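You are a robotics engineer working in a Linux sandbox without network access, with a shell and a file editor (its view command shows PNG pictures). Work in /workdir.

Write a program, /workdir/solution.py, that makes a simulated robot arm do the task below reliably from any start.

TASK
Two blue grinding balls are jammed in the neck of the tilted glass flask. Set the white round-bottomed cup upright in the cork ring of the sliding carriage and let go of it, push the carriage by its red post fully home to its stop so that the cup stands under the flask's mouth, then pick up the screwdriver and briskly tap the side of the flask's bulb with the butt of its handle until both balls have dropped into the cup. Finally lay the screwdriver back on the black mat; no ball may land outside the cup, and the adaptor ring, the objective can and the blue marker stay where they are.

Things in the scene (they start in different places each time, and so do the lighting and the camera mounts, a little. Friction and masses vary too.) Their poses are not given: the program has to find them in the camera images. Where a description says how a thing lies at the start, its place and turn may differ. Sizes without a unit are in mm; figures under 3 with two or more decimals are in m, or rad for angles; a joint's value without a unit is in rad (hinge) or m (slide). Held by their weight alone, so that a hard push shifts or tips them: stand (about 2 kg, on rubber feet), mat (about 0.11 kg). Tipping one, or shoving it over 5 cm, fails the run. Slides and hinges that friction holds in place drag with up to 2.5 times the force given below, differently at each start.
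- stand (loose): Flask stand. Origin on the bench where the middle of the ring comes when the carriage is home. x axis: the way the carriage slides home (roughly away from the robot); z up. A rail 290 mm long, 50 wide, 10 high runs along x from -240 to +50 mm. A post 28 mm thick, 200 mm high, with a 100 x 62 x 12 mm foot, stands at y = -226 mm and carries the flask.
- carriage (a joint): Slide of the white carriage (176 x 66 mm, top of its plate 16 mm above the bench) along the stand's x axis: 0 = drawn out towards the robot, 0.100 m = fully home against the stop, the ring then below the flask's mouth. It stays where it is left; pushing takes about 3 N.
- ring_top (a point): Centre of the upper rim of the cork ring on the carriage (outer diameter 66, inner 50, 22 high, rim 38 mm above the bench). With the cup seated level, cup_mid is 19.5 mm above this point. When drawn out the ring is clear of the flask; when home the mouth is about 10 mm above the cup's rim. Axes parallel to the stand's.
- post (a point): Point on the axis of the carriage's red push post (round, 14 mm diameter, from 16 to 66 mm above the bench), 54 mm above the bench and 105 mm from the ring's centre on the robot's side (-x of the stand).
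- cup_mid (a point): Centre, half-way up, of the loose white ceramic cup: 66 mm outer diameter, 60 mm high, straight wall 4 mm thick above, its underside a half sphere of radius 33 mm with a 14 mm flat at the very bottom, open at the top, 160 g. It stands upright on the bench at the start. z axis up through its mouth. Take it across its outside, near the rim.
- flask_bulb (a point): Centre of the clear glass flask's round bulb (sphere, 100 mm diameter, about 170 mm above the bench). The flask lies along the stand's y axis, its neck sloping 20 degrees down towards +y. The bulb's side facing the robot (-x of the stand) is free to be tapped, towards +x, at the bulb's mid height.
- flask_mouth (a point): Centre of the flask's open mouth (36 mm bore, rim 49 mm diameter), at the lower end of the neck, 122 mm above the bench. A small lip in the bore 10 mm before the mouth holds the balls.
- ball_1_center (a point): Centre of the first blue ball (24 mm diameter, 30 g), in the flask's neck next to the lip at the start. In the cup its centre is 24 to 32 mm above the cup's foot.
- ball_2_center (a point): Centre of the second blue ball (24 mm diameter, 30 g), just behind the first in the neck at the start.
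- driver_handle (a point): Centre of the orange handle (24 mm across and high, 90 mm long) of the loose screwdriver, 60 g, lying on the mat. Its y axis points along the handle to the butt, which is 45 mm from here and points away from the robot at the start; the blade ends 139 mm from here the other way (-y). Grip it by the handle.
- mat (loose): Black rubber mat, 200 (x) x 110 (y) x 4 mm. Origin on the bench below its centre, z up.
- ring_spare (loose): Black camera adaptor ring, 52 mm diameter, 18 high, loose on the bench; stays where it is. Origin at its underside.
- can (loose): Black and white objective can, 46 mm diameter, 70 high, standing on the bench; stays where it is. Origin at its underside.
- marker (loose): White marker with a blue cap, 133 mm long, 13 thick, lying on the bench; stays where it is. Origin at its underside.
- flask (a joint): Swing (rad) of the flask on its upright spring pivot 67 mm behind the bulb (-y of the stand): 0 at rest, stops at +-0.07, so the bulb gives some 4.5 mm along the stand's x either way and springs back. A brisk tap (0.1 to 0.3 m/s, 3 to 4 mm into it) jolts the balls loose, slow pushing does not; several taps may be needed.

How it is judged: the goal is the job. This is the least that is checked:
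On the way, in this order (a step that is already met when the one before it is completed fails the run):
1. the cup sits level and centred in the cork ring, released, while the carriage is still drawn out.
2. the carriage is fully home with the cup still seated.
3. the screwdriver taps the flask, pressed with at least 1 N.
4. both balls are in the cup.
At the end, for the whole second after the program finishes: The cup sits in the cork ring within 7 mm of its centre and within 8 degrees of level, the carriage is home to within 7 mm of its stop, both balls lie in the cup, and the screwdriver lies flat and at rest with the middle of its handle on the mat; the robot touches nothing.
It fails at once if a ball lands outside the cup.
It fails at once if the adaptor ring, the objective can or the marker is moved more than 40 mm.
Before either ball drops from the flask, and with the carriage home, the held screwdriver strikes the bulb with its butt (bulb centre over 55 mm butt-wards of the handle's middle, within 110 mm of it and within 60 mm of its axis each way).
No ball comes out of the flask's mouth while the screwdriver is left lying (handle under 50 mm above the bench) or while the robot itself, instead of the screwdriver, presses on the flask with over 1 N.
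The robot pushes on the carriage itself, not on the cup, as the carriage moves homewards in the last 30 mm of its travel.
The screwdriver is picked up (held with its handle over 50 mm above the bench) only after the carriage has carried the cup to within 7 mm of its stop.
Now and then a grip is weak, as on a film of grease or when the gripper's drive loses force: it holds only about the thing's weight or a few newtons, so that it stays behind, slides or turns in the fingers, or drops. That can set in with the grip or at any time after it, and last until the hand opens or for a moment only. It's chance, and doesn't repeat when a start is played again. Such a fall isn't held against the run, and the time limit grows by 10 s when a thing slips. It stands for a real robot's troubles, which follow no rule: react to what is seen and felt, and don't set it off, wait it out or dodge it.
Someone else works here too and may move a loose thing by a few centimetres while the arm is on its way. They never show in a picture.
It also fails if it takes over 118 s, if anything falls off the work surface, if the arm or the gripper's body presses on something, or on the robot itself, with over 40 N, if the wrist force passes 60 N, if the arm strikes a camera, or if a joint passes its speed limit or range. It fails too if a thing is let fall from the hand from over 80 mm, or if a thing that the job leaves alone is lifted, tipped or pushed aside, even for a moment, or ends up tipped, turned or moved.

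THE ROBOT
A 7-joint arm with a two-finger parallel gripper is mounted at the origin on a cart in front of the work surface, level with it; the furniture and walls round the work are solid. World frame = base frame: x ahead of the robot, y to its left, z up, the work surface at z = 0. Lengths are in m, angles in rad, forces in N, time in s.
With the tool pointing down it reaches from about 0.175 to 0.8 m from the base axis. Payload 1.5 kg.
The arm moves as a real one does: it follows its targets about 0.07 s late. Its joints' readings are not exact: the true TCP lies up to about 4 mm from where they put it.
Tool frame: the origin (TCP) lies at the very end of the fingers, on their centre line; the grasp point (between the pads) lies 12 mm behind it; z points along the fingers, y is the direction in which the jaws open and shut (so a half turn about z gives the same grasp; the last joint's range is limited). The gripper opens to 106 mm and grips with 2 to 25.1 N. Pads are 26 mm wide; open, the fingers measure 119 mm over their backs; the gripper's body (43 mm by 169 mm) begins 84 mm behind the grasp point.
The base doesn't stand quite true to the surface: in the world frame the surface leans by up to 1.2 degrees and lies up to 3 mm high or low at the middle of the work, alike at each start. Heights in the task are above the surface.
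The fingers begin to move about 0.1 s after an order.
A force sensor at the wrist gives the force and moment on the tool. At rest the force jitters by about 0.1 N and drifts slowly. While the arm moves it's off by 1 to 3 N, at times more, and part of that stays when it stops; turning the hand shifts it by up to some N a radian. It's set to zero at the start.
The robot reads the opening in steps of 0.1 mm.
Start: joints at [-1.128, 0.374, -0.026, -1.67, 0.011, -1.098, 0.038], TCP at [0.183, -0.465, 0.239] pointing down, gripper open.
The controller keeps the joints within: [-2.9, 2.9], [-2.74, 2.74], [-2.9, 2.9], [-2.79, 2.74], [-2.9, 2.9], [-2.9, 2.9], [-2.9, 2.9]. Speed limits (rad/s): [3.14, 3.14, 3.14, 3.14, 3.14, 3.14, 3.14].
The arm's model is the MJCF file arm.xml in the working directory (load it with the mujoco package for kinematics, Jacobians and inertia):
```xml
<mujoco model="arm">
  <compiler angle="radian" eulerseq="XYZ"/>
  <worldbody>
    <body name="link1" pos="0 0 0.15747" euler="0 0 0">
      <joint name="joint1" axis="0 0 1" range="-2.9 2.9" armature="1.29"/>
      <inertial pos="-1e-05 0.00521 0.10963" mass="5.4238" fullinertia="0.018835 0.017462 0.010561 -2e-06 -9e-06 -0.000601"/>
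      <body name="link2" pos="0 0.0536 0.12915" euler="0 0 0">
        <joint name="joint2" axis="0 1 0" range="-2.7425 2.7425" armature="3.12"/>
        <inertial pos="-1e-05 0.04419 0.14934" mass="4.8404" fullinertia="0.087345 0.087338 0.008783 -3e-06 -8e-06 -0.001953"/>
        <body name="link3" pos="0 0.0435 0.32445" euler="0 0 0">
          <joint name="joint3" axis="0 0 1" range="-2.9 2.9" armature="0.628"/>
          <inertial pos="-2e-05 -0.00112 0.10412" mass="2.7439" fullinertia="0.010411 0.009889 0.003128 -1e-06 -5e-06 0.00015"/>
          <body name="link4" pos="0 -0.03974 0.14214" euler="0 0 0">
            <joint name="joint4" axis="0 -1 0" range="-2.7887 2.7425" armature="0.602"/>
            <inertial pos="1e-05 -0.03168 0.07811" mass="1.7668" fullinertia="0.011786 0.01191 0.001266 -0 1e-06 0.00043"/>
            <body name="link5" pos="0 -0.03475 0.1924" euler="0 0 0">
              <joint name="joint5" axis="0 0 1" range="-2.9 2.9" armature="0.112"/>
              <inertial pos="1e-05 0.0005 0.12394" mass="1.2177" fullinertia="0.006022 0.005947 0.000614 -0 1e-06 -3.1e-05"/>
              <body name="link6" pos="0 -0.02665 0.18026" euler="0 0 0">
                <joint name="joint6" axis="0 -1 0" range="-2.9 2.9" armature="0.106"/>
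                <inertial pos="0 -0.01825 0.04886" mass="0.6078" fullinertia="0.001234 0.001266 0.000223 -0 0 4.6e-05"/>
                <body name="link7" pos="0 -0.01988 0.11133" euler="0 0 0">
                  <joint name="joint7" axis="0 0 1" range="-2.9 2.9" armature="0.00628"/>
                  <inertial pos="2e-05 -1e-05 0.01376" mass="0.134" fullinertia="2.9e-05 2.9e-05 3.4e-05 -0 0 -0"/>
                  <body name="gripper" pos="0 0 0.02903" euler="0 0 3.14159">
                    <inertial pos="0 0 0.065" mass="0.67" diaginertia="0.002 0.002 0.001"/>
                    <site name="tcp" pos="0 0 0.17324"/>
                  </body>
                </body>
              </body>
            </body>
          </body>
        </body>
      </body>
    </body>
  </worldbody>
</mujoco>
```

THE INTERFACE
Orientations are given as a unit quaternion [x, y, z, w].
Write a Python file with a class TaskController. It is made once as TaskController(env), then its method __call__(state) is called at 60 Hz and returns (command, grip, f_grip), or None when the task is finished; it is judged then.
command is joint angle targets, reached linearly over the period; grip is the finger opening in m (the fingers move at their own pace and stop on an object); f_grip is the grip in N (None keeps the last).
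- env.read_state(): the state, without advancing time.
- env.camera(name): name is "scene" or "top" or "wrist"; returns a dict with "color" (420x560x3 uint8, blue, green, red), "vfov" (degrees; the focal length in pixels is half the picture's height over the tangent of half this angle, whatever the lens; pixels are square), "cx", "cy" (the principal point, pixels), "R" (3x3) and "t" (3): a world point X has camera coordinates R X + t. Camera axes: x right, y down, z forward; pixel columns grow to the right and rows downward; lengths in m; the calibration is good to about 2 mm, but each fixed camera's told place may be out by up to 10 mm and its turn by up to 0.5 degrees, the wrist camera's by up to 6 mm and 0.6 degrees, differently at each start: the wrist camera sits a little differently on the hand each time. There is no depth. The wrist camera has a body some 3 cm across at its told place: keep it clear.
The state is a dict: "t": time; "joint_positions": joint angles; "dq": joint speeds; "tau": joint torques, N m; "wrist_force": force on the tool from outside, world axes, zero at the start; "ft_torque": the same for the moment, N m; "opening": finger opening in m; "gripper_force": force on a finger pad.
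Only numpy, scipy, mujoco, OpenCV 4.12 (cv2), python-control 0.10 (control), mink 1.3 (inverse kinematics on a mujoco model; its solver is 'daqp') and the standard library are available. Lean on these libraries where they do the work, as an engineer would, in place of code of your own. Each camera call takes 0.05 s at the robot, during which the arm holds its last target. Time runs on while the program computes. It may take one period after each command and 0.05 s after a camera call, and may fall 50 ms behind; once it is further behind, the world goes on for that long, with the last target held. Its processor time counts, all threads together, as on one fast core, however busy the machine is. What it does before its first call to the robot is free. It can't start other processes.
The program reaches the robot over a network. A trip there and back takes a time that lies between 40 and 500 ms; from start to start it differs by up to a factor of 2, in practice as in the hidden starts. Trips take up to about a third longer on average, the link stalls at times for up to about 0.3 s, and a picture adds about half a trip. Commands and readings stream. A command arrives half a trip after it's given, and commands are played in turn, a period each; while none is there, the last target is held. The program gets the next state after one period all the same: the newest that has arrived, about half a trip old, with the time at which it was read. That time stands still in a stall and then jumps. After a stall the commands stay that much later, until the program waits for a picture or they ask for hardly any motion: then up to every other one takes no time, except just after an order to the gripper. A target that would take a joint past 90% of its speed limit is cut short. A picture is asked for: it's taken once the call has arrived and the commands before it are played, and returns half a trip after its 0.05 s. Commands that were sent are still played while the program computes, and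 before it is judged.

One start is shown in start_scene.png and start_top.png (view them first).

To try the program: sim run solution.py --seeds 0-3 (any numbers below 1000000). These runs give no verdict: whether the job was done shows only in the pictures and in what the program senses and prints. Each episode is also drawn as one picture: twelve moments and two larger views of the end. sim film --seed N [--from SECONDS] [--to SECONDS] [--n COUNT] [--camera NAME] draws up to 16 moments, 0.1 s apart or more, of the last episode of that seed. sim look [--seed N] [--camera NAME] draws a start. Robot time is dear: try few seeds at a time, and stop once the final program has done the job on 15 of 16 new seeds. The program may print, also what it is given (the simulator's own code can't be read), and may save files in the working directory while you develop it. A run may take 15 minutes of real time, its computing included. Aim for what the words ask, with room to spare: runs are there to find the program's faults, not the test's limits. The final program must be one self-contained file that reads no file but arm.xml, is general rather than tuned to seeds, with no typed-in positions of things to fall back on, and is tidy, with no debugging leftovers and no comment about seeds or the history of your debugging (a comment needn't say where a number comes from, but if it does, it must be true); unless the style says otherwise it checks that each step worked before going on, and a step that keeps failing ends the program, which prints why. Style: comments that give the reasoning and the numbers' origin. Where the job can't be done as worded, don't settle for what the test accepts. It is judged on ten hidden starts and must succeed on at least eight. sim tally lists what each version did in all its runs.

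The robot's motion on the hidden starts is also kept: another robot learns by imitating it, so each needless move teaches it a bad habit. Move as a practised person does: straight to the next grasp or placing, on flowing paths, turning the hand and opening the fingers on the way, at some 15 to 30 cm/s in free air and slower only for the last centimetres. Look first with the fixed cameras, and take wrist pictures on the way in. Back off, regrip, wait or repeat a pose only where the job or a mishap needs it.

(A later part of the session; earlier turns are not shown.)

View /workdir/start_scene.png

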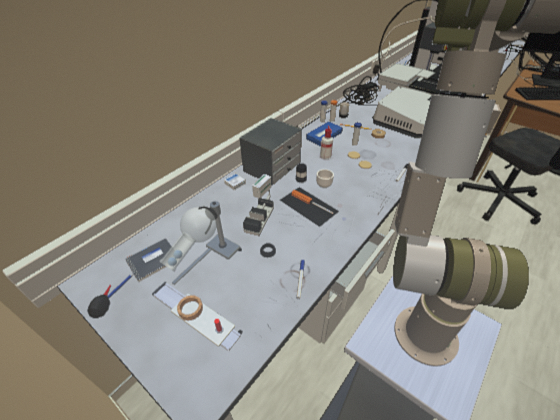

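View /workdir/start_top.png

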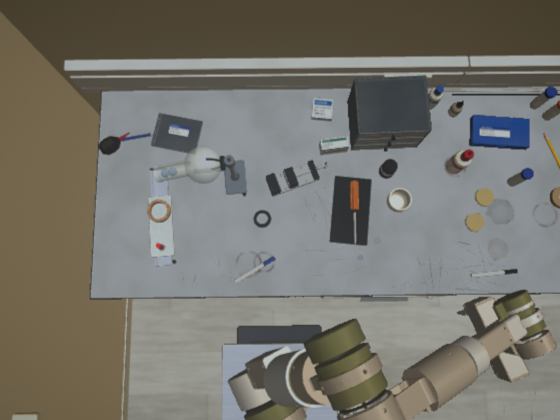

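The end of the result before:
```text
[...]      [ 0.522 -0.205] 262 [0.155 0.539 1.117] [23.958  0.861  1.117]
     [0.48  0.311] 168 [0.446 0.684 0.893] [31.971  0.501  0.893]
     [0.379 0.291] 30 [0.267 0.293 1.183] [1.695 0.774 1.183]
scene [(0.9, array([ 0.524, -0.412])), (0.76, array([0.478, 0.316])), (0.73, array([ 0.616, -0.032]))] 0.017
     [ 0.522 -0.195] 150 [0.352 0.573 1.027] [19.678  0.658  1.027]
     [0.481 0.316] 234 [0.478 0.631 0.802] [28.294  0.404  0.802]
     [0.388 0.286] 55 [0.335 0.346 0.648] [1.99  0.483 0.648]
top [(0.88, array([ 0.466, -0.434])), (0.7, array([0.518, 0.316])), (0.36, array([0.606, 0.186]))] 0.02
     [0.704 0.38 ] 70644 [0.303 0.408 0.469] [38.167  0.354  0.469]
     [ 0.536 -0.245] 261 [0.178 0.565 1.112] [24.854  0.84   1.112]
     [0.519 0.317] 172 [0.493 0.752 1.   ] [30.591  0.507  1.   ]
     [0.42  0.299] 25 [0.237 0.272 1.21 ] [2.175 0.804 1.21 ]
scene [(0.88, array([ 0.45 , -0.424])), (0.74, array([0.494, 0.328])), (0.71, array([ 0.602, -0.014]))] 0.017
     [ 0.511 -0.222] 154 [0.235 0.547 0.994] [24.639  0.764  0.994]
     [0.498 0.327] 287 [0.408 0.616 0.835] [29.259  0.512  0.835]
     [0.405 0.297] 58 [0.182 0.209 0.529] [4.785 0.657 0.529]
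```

```bash
cd /workdir; cp base.py survey.py; cat >> survey.py <<'E'
import pickle,os,time
DT=1/60
def hsv(v,b=None):
    if b is None: b=np.median(v.bgr[:240].reshape(-1,3),0)
    return cv2.cvtColor(v.bgr.astype(np.float32)/b.astype(np.float32),cv2.COLOR_BGR2HSV)
def blobs(v,M,z,amin=12):
    k,L,st,ce=cv2.connectedComponentsWithStats(M.astype(np.uint8));o=[]
    for i in range(1,k):
        if amin<st[i,4]<30000:
            P=v.lift(np.argwhere(L==i)[:,::-1],z)
            if .3<P[:,0].mean()<.68 and -.33<P[:,1].mean()<.45:o.append(P)
    return sorted(o,key=lambda P:-len(P))
def Rz(a): return Rotation.from_euler('z',a).as_matrix()@np.diag([1.,-1,-1])
class TaskController:
    def __init__(s,env):
        s.env=env;s.m=mujoco.MjModel.from_xml_path('arm.xml');s.cf=mink.Configuration(s.m);s.D=mujoco.MjData(s.m)
        s.task=mink.FrameTask('tcp','site',1.,.5);s.post=mink.PostureTask(s.m,np.array([0,0,1,0,1,0,0])*3e-3,gain=.02)
        s.log=[];s.pics=[];s.g=.106;s.fg=20;s.gen=s.run();s.tag=''
    def __call__(s,st):
        s.st=st
        try: next(s.gen)
        except Exception as e:
            import traceback;traceback.print_exc();print(repr(e))
            pickle.dump((s.log,s.pics),open('d/s_%d.pkl'%os.getpid(),'wb'));return None
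        s.log.append((s.tag,st,s.q.copy(),s.p.copy(),s.g));return s.q,s.g,s.fg
    def fk(s,q):
        s.D.qpos[:]=q;mujoco.mj_kinematics(s.m,s.D);return s.D.site_xpos[0].copy(),s.D.site_xmat[0].reshape(3,3).copy()
    def pic(s,n,tag):
        c=s.env.camera(n);s.pics.append((tag,n,c,s.env.read_state()));s.tag=tag;return View(c)
    def go(s,p,a):
        s.task.set_target(mink.SE3.from_rotation_and_translation(mink.SO3.from_matrix(Rz(a)),p))
        for _ in range(2): s.cf.integrate_inplace(mink.solve_ik(s.cf,[s.task,s.post],DT,'daqp',1e-6),DT)
        s.q=s.cf.q;s.p=np.array(p);s.a=a
    def mv(s,p,a,v=.2,stop=None,lin=False):
        p0,a0=s.p,s.a;n=int(max(np.linalg.norm(p-p0)/v,abs(a-a0)/1,.1 if lin else .4)/DT)
        for i in range(1,n+1):
            u=i/n;u=u if lin else u*u*(3-2*u);s.go(p0+(p-p0)*u,a0+(a-a0)*u);yield
            if stop and stop(): print('stop',s.tag);return
    def wait(s,t):
        for _ in range(int(t/DT)): yield
    def guard(s,d,lim):
        f=s.st['wrist_force'].copy();return lambda:(s.st['wrist_force']-f)@d>lim
    def run(s):
        s.q=s.st['joint_positions'].copy();s.cf.update(s.q);s.post.set_target(np.zeros(7));s.p,R=s.fk(s.q);s.a=np.arctan2(R[1,0],R[0,0])
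        v=s.pic('top','start')
        cup=max([cup_match(v,(.53,y),(.23,.1),.06) for y in np.arange(-.5,.51,.2)],key=lambda a:a[0])[1]
        h=cv2.cvtColor(balanced(v),cv2.COLOR_BGR2HSV)
        red=lambda h:(h[...,1]>.5)&((h[...,0]<10)|(h[...,0]>345))&(h[...,2]>.85)
        ora=lambda h:(h[...,1]>.62)&(h[...,0]>14)&(h[...,0]<35)&(h[...,2]>.4)
        cork=lambda h:(h[...,1]>.3)&(h[...,0]>18)&(h[...,0]<42)&(h[...,2]>.3)
        post=blobs(v,red(h),.066,8)[0].mean(0);H=blobs(v,ora(h),.022)[0].mean(0)
        ring=min([P.mean(0) for P in blobs(v,cork(h),.035,60)],key=lambda p:np.linalg.norm(p-post))
        yaw=np.arctan2(*(ring-post)[1::-1]);ex=np.array([np.cos(yaw),np.sin(yaw),0]);ey=np.cross(UP,ex)
        yield from s.mv(np.r_[cup[:2],.10],yaw);v=s.pic('wrist','cup_hover')
        sc,cup=cup_match(v,cup[:2],(.04,.04),.06,.001);print(sc,cup)
        yield from s.mv(np.r_[cup[:2],.036],yaw,.1);s.pic('wrist','cup_down')
        s.g=.04;yield from s.wait(1.2)
        yield from s.mv(np.r_[cup[:2],.15],yaw);yield from s.mv(np.r_[ring[:2],.15]-.01*ex,yaw);yield from s.mv(np.r_[ring[:2],.1]-.05*ex,yaw)
        v=s.pic('wrist','ring_back')
        P=np.vstack(blobs(v,cork(hsv(v)),.038,300));c,r=cv2.minEnclosingCircle(P[:,:2].astype(np.float32)*1000);print(ring,c,r)
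        if 30<r<38: ring=np.r_[np.array(c)/1000,.038]
        yield from s.mv(np.r_[ring[:2],.085],yaw,.1);s.pic('wrist','ring_over')
        yield from s.mv(np.r_[ring[:2],.05],yaw,.015,s.guard(UP,3),True);yield from s.wait(.5)
        s.g=.106;yield from s.wait(.8);s.pic('wrist','released')
        yield from s.mv(np.r_[ring[:2],.11],yaw);s.pic('wrist','above');s.g=0
        yield from s.mv(np.r_[ring[:2],.11]-.14*ex,yaw);s.pic('wrist','post_hi')
        yield from s.mv(np.r_[ring[:2],.04]-.14*ex,yaw,.1);s.pic('wrist','post_lo')
        yield from s.mv(np.r_[ring[:2],.04]-.05*ex,yaw,.06,s.guard(-ex,13))
        yield from s.mv(np.r_[ring[:2],.04]-.015*ex,yaw,.01,s.guard(-ex,6),True);yield from s.wait(.4);s.pic('wrist','home')
        yield from s.mv(s.p-.01*ex+.1*UP,yaw)
        yield from s.mv(np.r_[H[:2],.14],0);s.g=.07;yield from s.mv(np.r_[H[:2],.07],0);yield from s.wait(.5);v=s.pic('wrist','handle');s.pic('top','handle');s.pic('scene','handle')
        P=blobs(v,ora(hsv(v)),.022,300)[0];H=P.mean(0);ax=np.linalg.svd(P-H,full_matrices=False)[2][0];a=np.arctan(ax[1]/ax[0])
        yield from s.mv(np.r_[H[:2],.03],a,.1);yield from s.wait(.3);yield from s.mv(np.r_[H[:2],-.008],a,.01,s.guard(UP,3),True);yield from s.wait(.3);s.pic('wrist','handle_down')
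        yield from s.mv(s.p+.007*UP,a);s.g=0;s.fg=25;yield from s.wait(1.2)
        yield from s.mv(np.r_[H[:2],.16],a)
        yield from s.mv(np.r_[ring[:2],.16]-.03*ex-.14*ey,yaw);s.pic('wrist','bulb');s.pic('top','bulb');s.pic('scene','bulb')
        p=s.p.copy()
        for n in (24,16,12):
            for i in range(1,n+1): s.go(p+ex*.015*np.sin(np.pi*i/n)**2,yaw);yield
            yield from s.wait(.6)
E
sim run survey.py --seeds 1-2
```

```text
seed 1: ran (42.01 s)
  peaks (forces smoothed over 0.04 s; joint_speed as a share of its limit): {'wrist_N': 14.19, 'joint_speed': 0.3}
  printed:
    Traceback (most recent call last):
      File "/workdir/survey.py", line 62, in __call__
        try: next(s.gen)
             ~~~~^^^^^^^
    StopIteration
    0.8736215829849243 [ 0.595 -0.398  0.06 ]
    [0.52867622 0.31722025 0.035     ] (537.099853515625, 307.85052490234375) 31.240936279296875
    stop ring_over
    stop handle
    StopIteration()
seed 2: ran (40.58 s, 0.06 s of it while the program computed)
  peaks (forces smoothed over 0.04 s; joint_speed as a share of its limit): {'wrist_N': 14.82, 'joint_speed': 0.24}; upsets: ['cup was moved 19 mm at 1.4 s']
  printed:
    Traceback (most recent call last):
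      File "/workdir/survey.py", line 62, in __call__
        try: next(s.gen)
             ~~~~^^^^^^^
    StopIteration
    0.8912532925605774 [ 0.488 -0.36   0.06 ]
    [0.5285842  0.37573116 0.035     ] (519.441650390625, 369.9515075683594) 30.923450469970703
    stop ring_over
    stop post_lo
    stop handle
    StopIteration()
seed 1 drawn, picture: /workdir/pics/film_12_1.png
seed 2 drawn, picture: /workdir/pics/film_12_2.png
2 run
```

```bash
cd /workdir; python -c "import matplotlib;print('mpl')"; cat > show.py <<'E'
import pickle,sys,numpy as np,cv2
def mos(L,n=4):
    L=L+[L[0]*0]*(-len(L)%n)
    return np.vstack([np.hstack(L[i:i+n]) for i in range(0,len(L),n)])
if __name__=='__main__':
    log,pics=pickle.load(open(sys.argv[1],'rb'))[:2]
    cv2.imwrite(sys.argv[2],mos([cv2.putText(c['color'].copy(),'%d %s %.1f'%(i,t,st['t']),(5,15),0,.5,(0,255,255)) for i,(t,n,c,st) in enumerate(pics)]))
E
ls d/s_*; set -- d/s_*; python show.py $1 z.png; python show.py $2 z2.png
```

View /workdir/z.png

View /workdir/z2.png

```text
mpl
d/s_1176.pkl
d/s_1177.pkl
```

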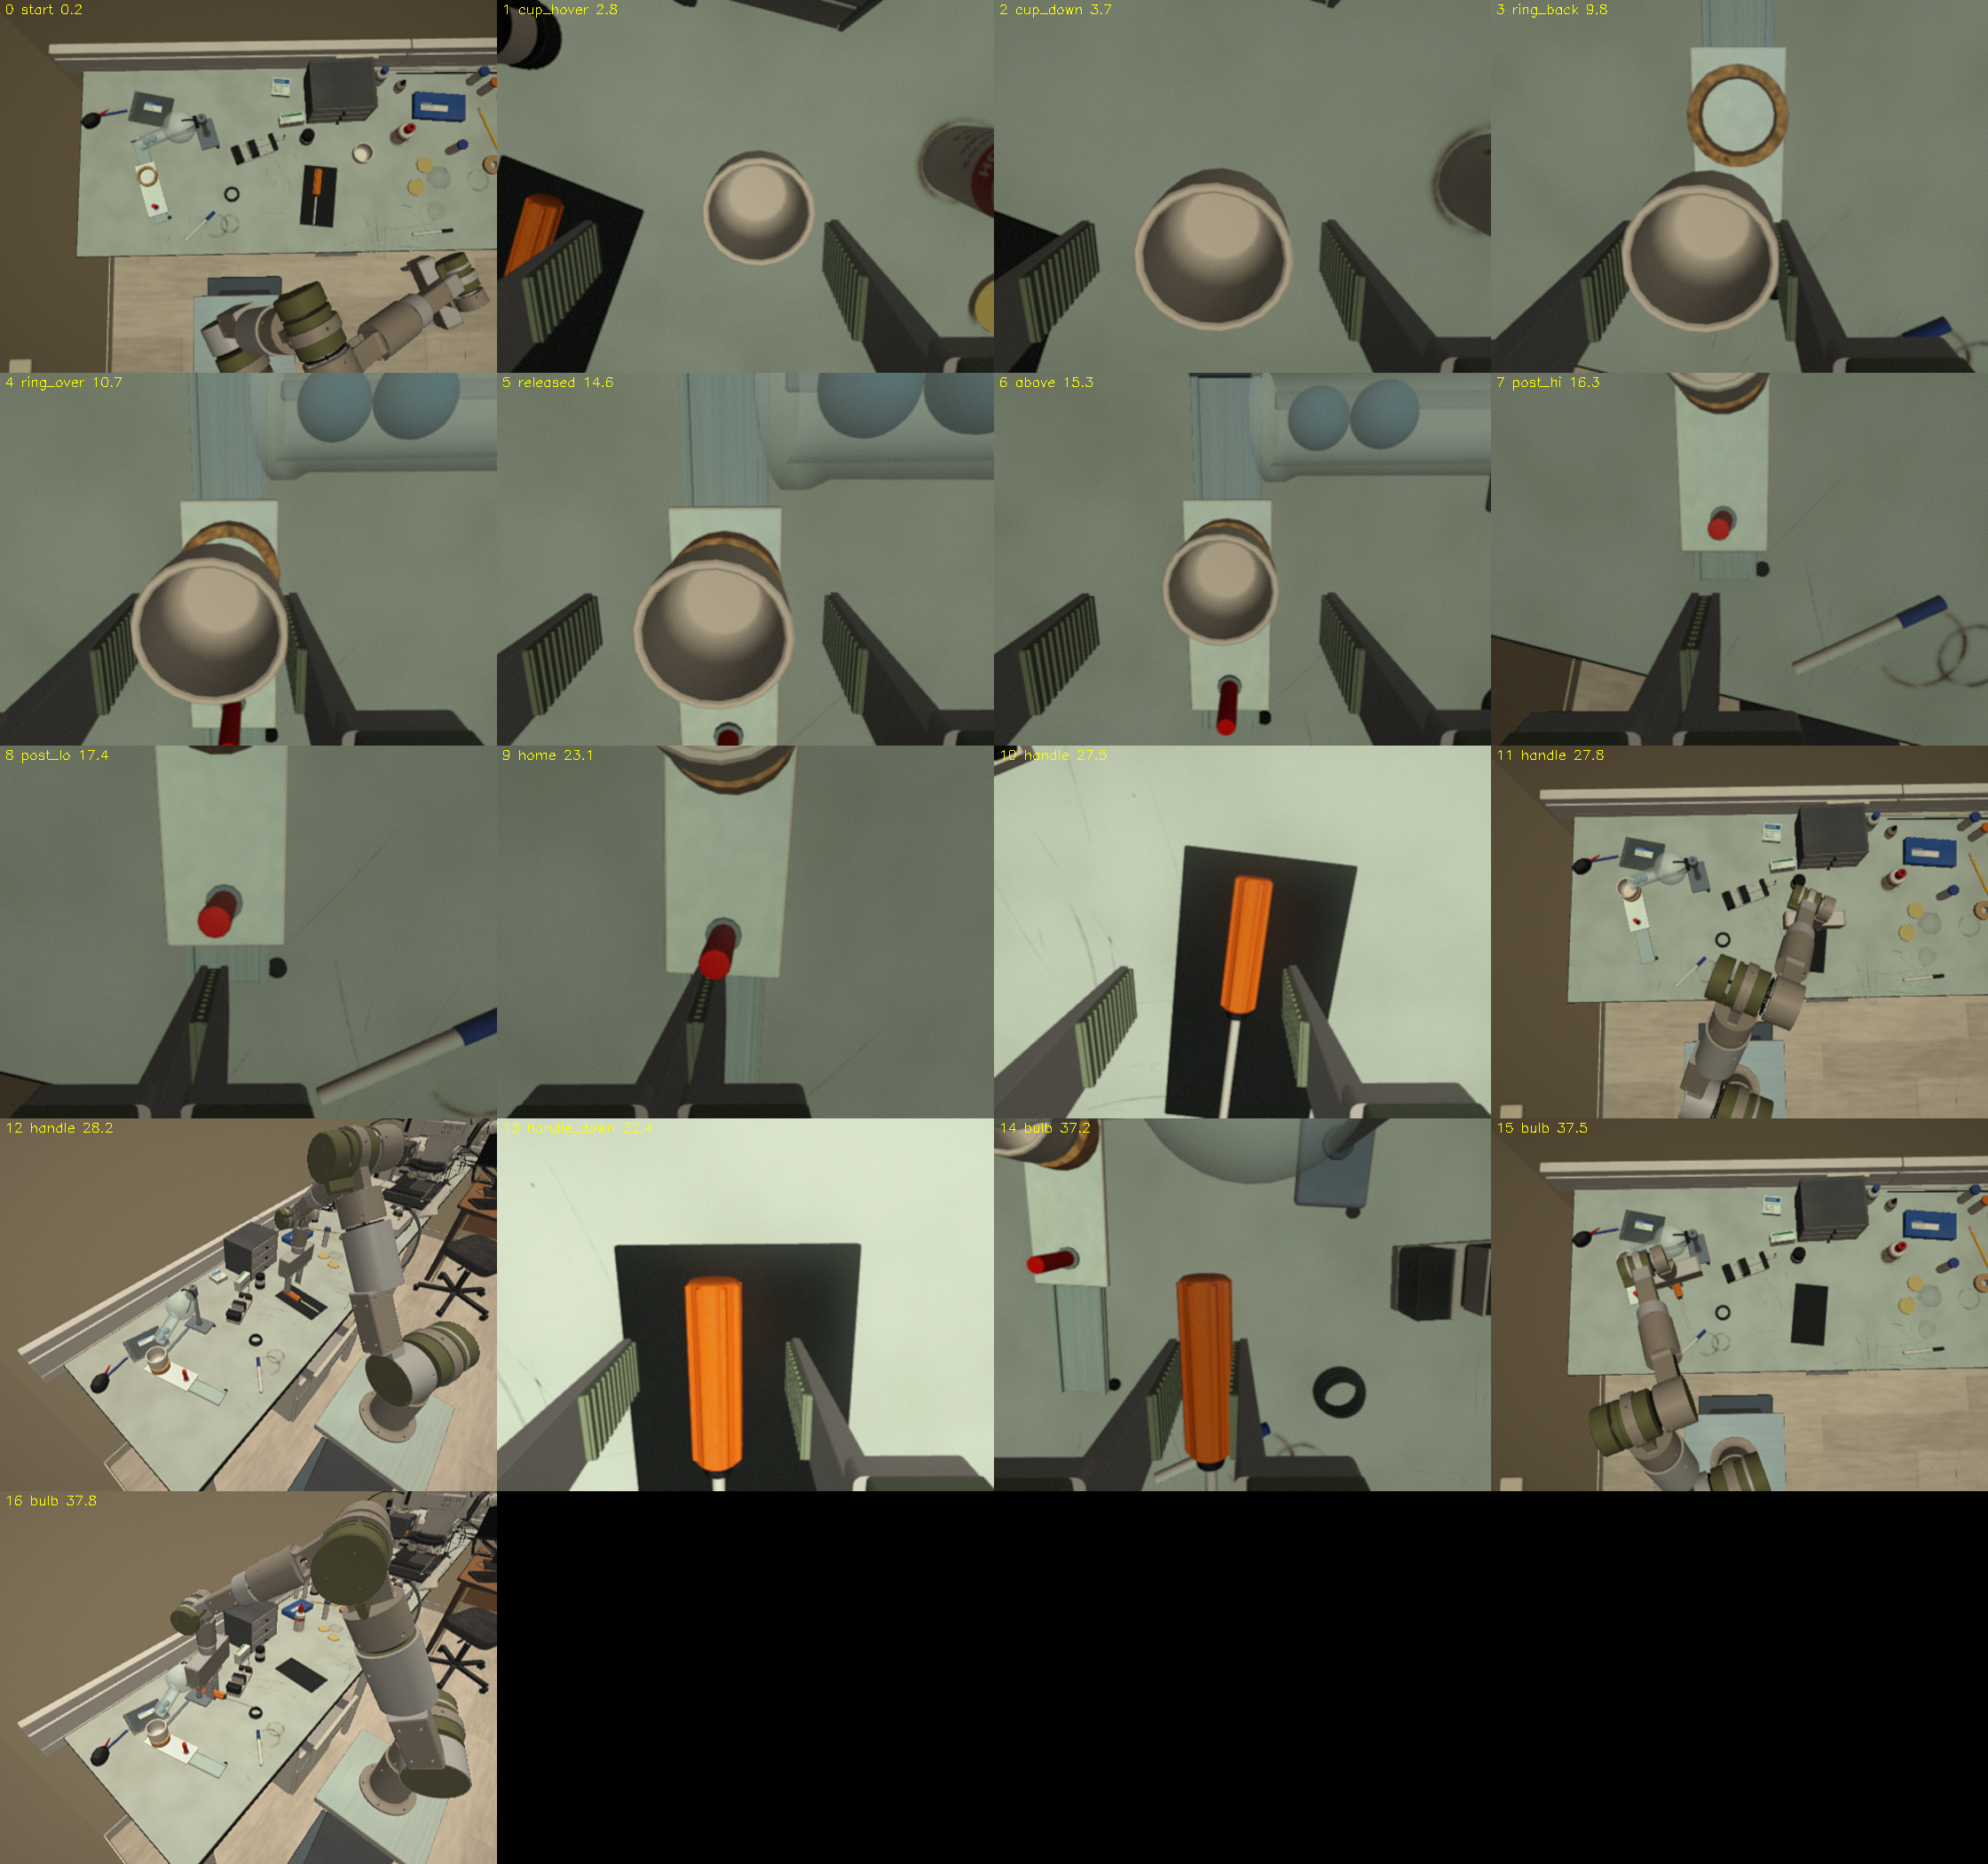

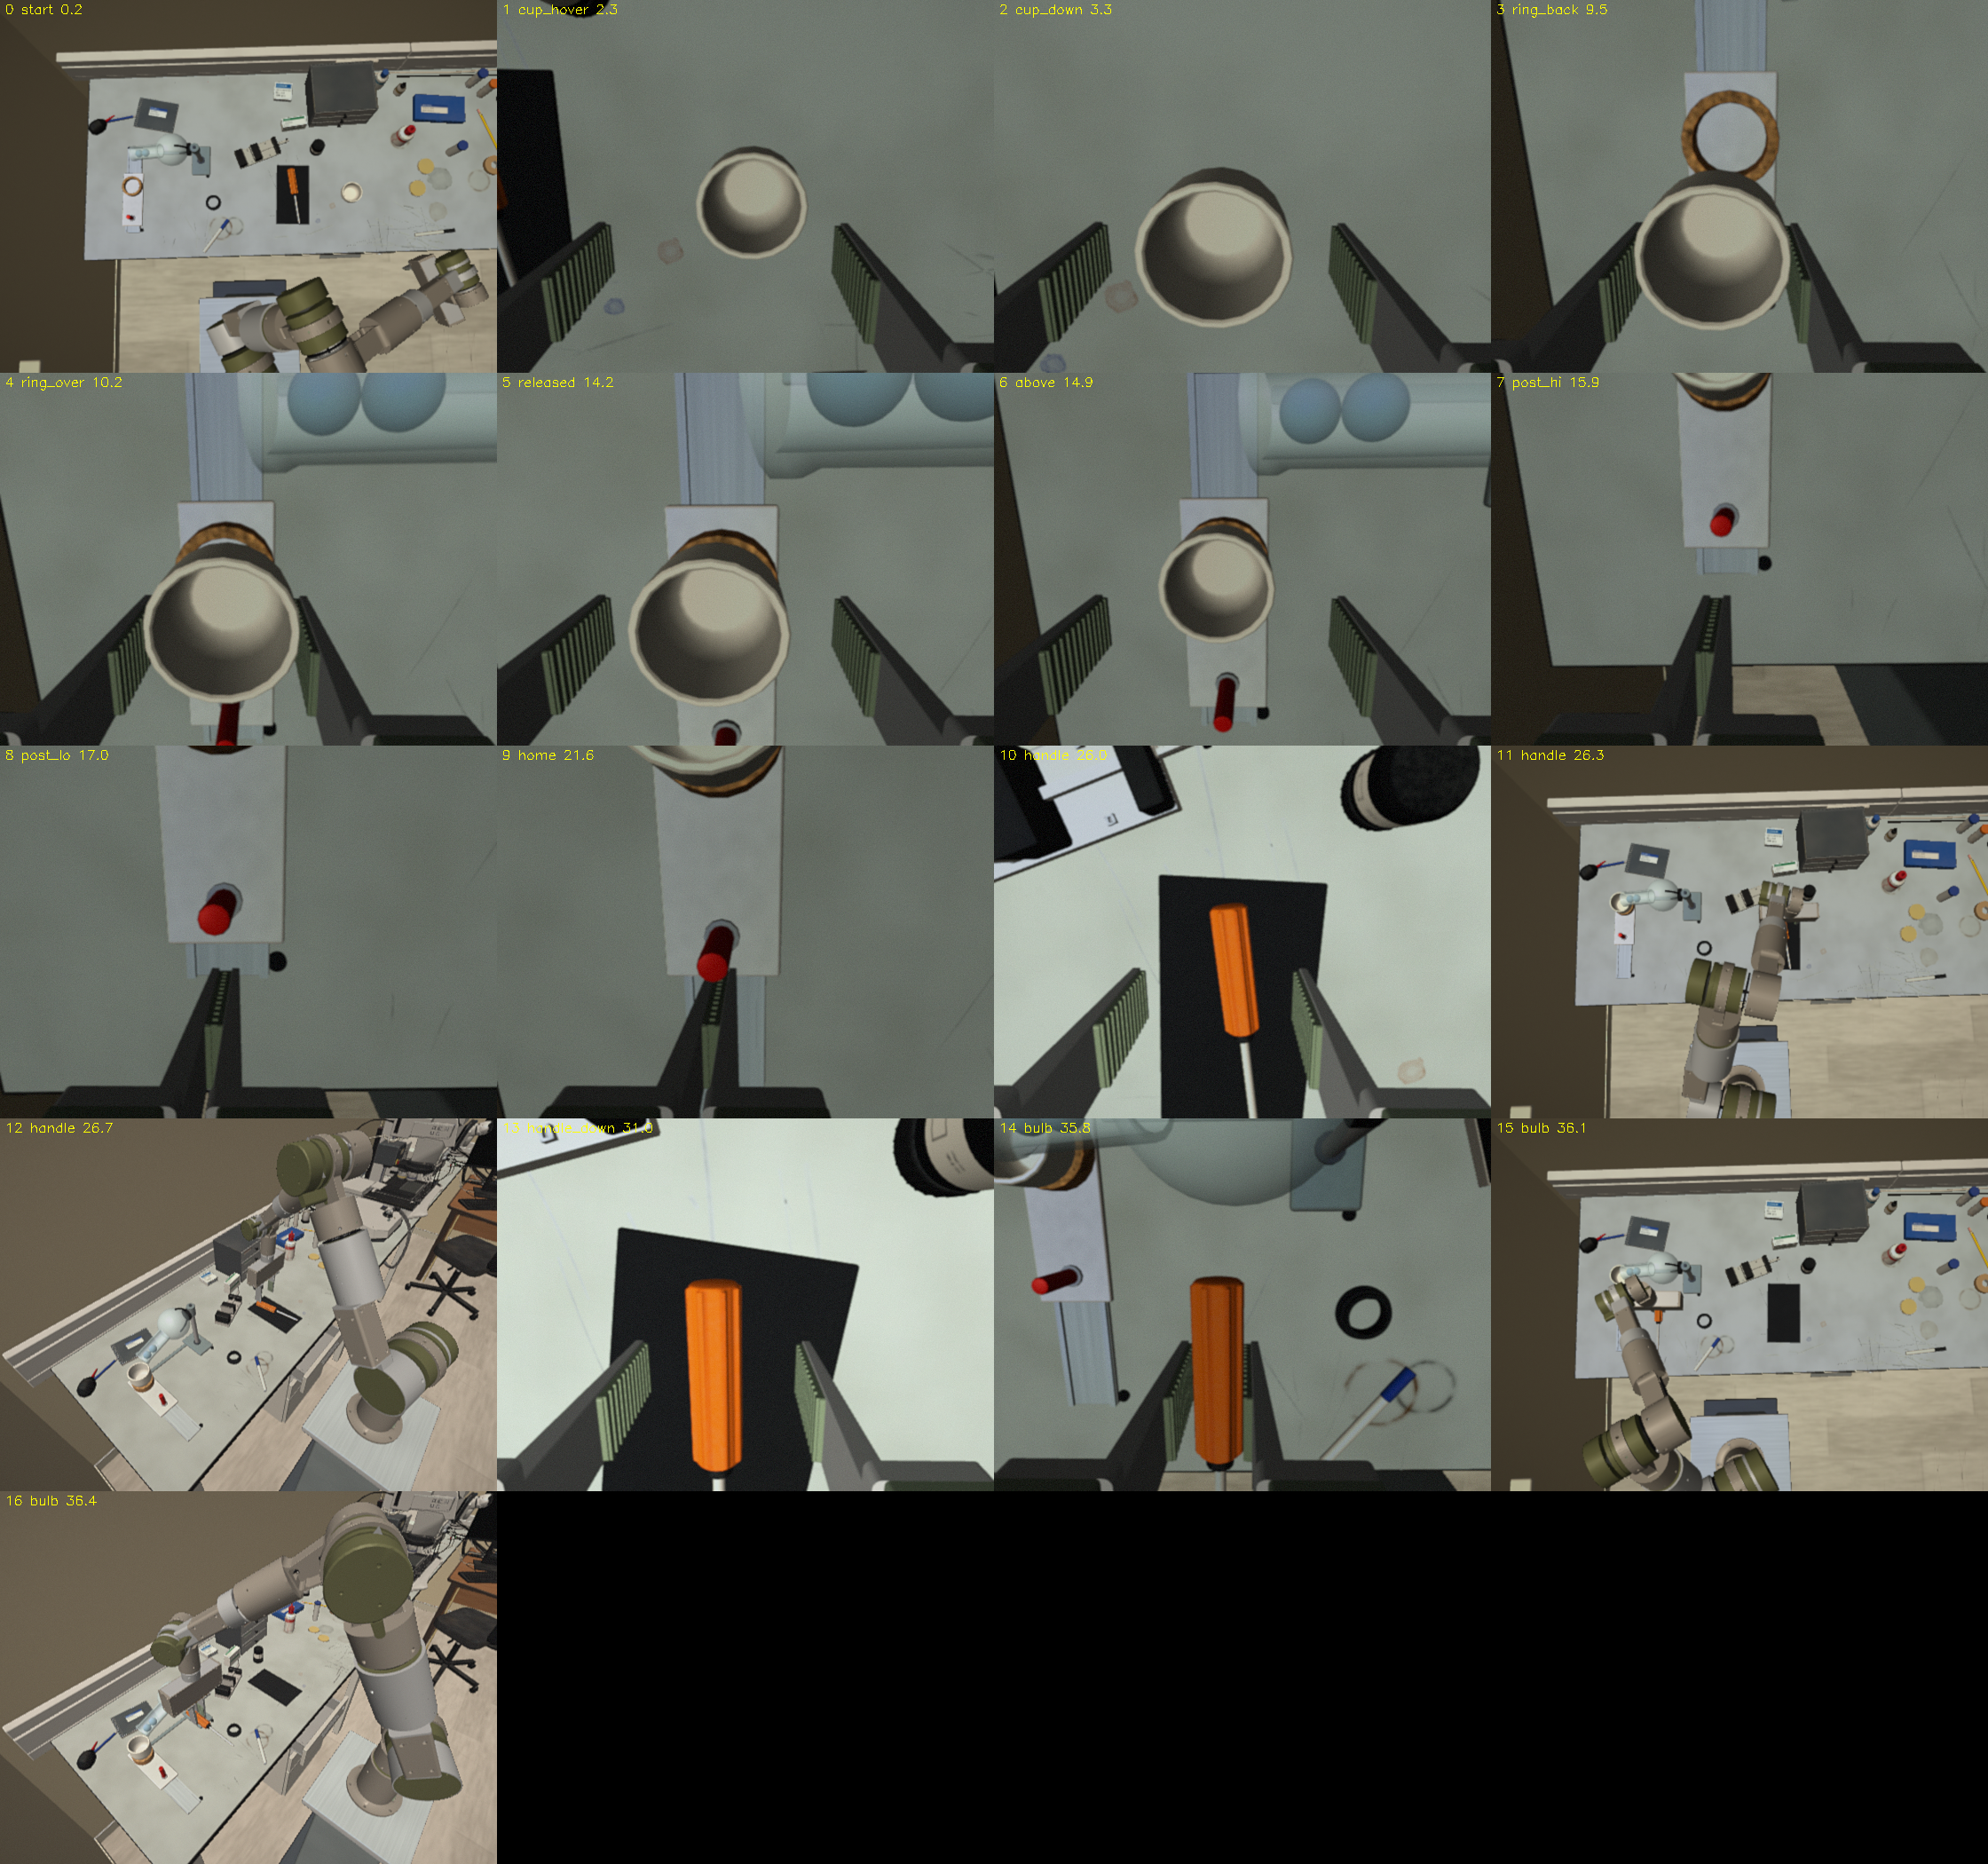

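```bash
cd /workdir; cat > plot.py <<'E'
import pickle,sys,numpy as np,mujoco,matplotlib;matplotlib.use('Agg');import matplotlib.pyplot as plt
m=mujoco.MjModel.from_xml_path('arm.xml');D=mujoco.MjData(m)
def fk(q):
    D.qpos[:]=q;mujoco.mj_kinematics(m,D);return D.site_xpos[0].copy(),D.site_xmat[0].reshape(3,3).copy()
def load(f):
    log=pickle.load(open(f,'rb'))[0]
    A=lambda k:np.array([l[1][k] for l in log])
    return dict(t=A('t'),q=A('joint_positions'),F=A('wrist_force'),M=A('ft_torque'),o=A('opening'),gf=A('gripper_force'),tau=A('tau'),qc=np.array([l[2] for l in log]),pc=np.array([l[3] for l in log]),g=np.array([l[4] for l in log]),p=np.array([fk(q)[0] for q in A('joint_positions')]),tag=[l[0] for l in log])
if __name__=='__main__':
    L=load(sys.argv[1]);W=[tuple(map(float,a.split(':'))) for a in sys.argv[3:]] or [(0,200)]
    fig,ax=plt.subplots(5,len(W),figsize=(19,13),squeeze=False,sharex='col')
    for j,(a,b) in enumerate(W):
        k=(L['t']>=a)&(L['t']<=b);t=L['t'][k];p0=L['p'][k][0]
        for i,c in enumerate('rgb'):
            ax[0,j].plot(t,1e3*(L['p'][k,i]-p0[i]),c);ax[0,j].plot(t,1e3*(L['pc'][k,i]-p0[i]),c+':');ax[1,j].plot(t,L['F'][k,i],c)
        ax[2,j].plot(t,L['o'][k]*1e3,t,L['g'][k]*1e3,t,L['gf'][k])
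        ax[3,j].plot(t,np.clip(L['q']-L['qc'],-.012,.012)[k])
        ax[4,j].plot(t[1:],np.linalg.norm(np.diff(L['p'][k],axis=0),axis=1)/np.maximum(np.diff(t),1e-3))
        for x in ax[:,j]:x.grid()
    plt.tight_layout();plt.savefig(sys.argv[2],dpi=100)
E
python plot.py d/s_1177.pkl z.png; python plot.py d/s_1177.pkl z2.png 10:14.3 17:21.8 27.5:32.5 36.3:41
```

View /workdir/z.png

View /workdir/z2.png

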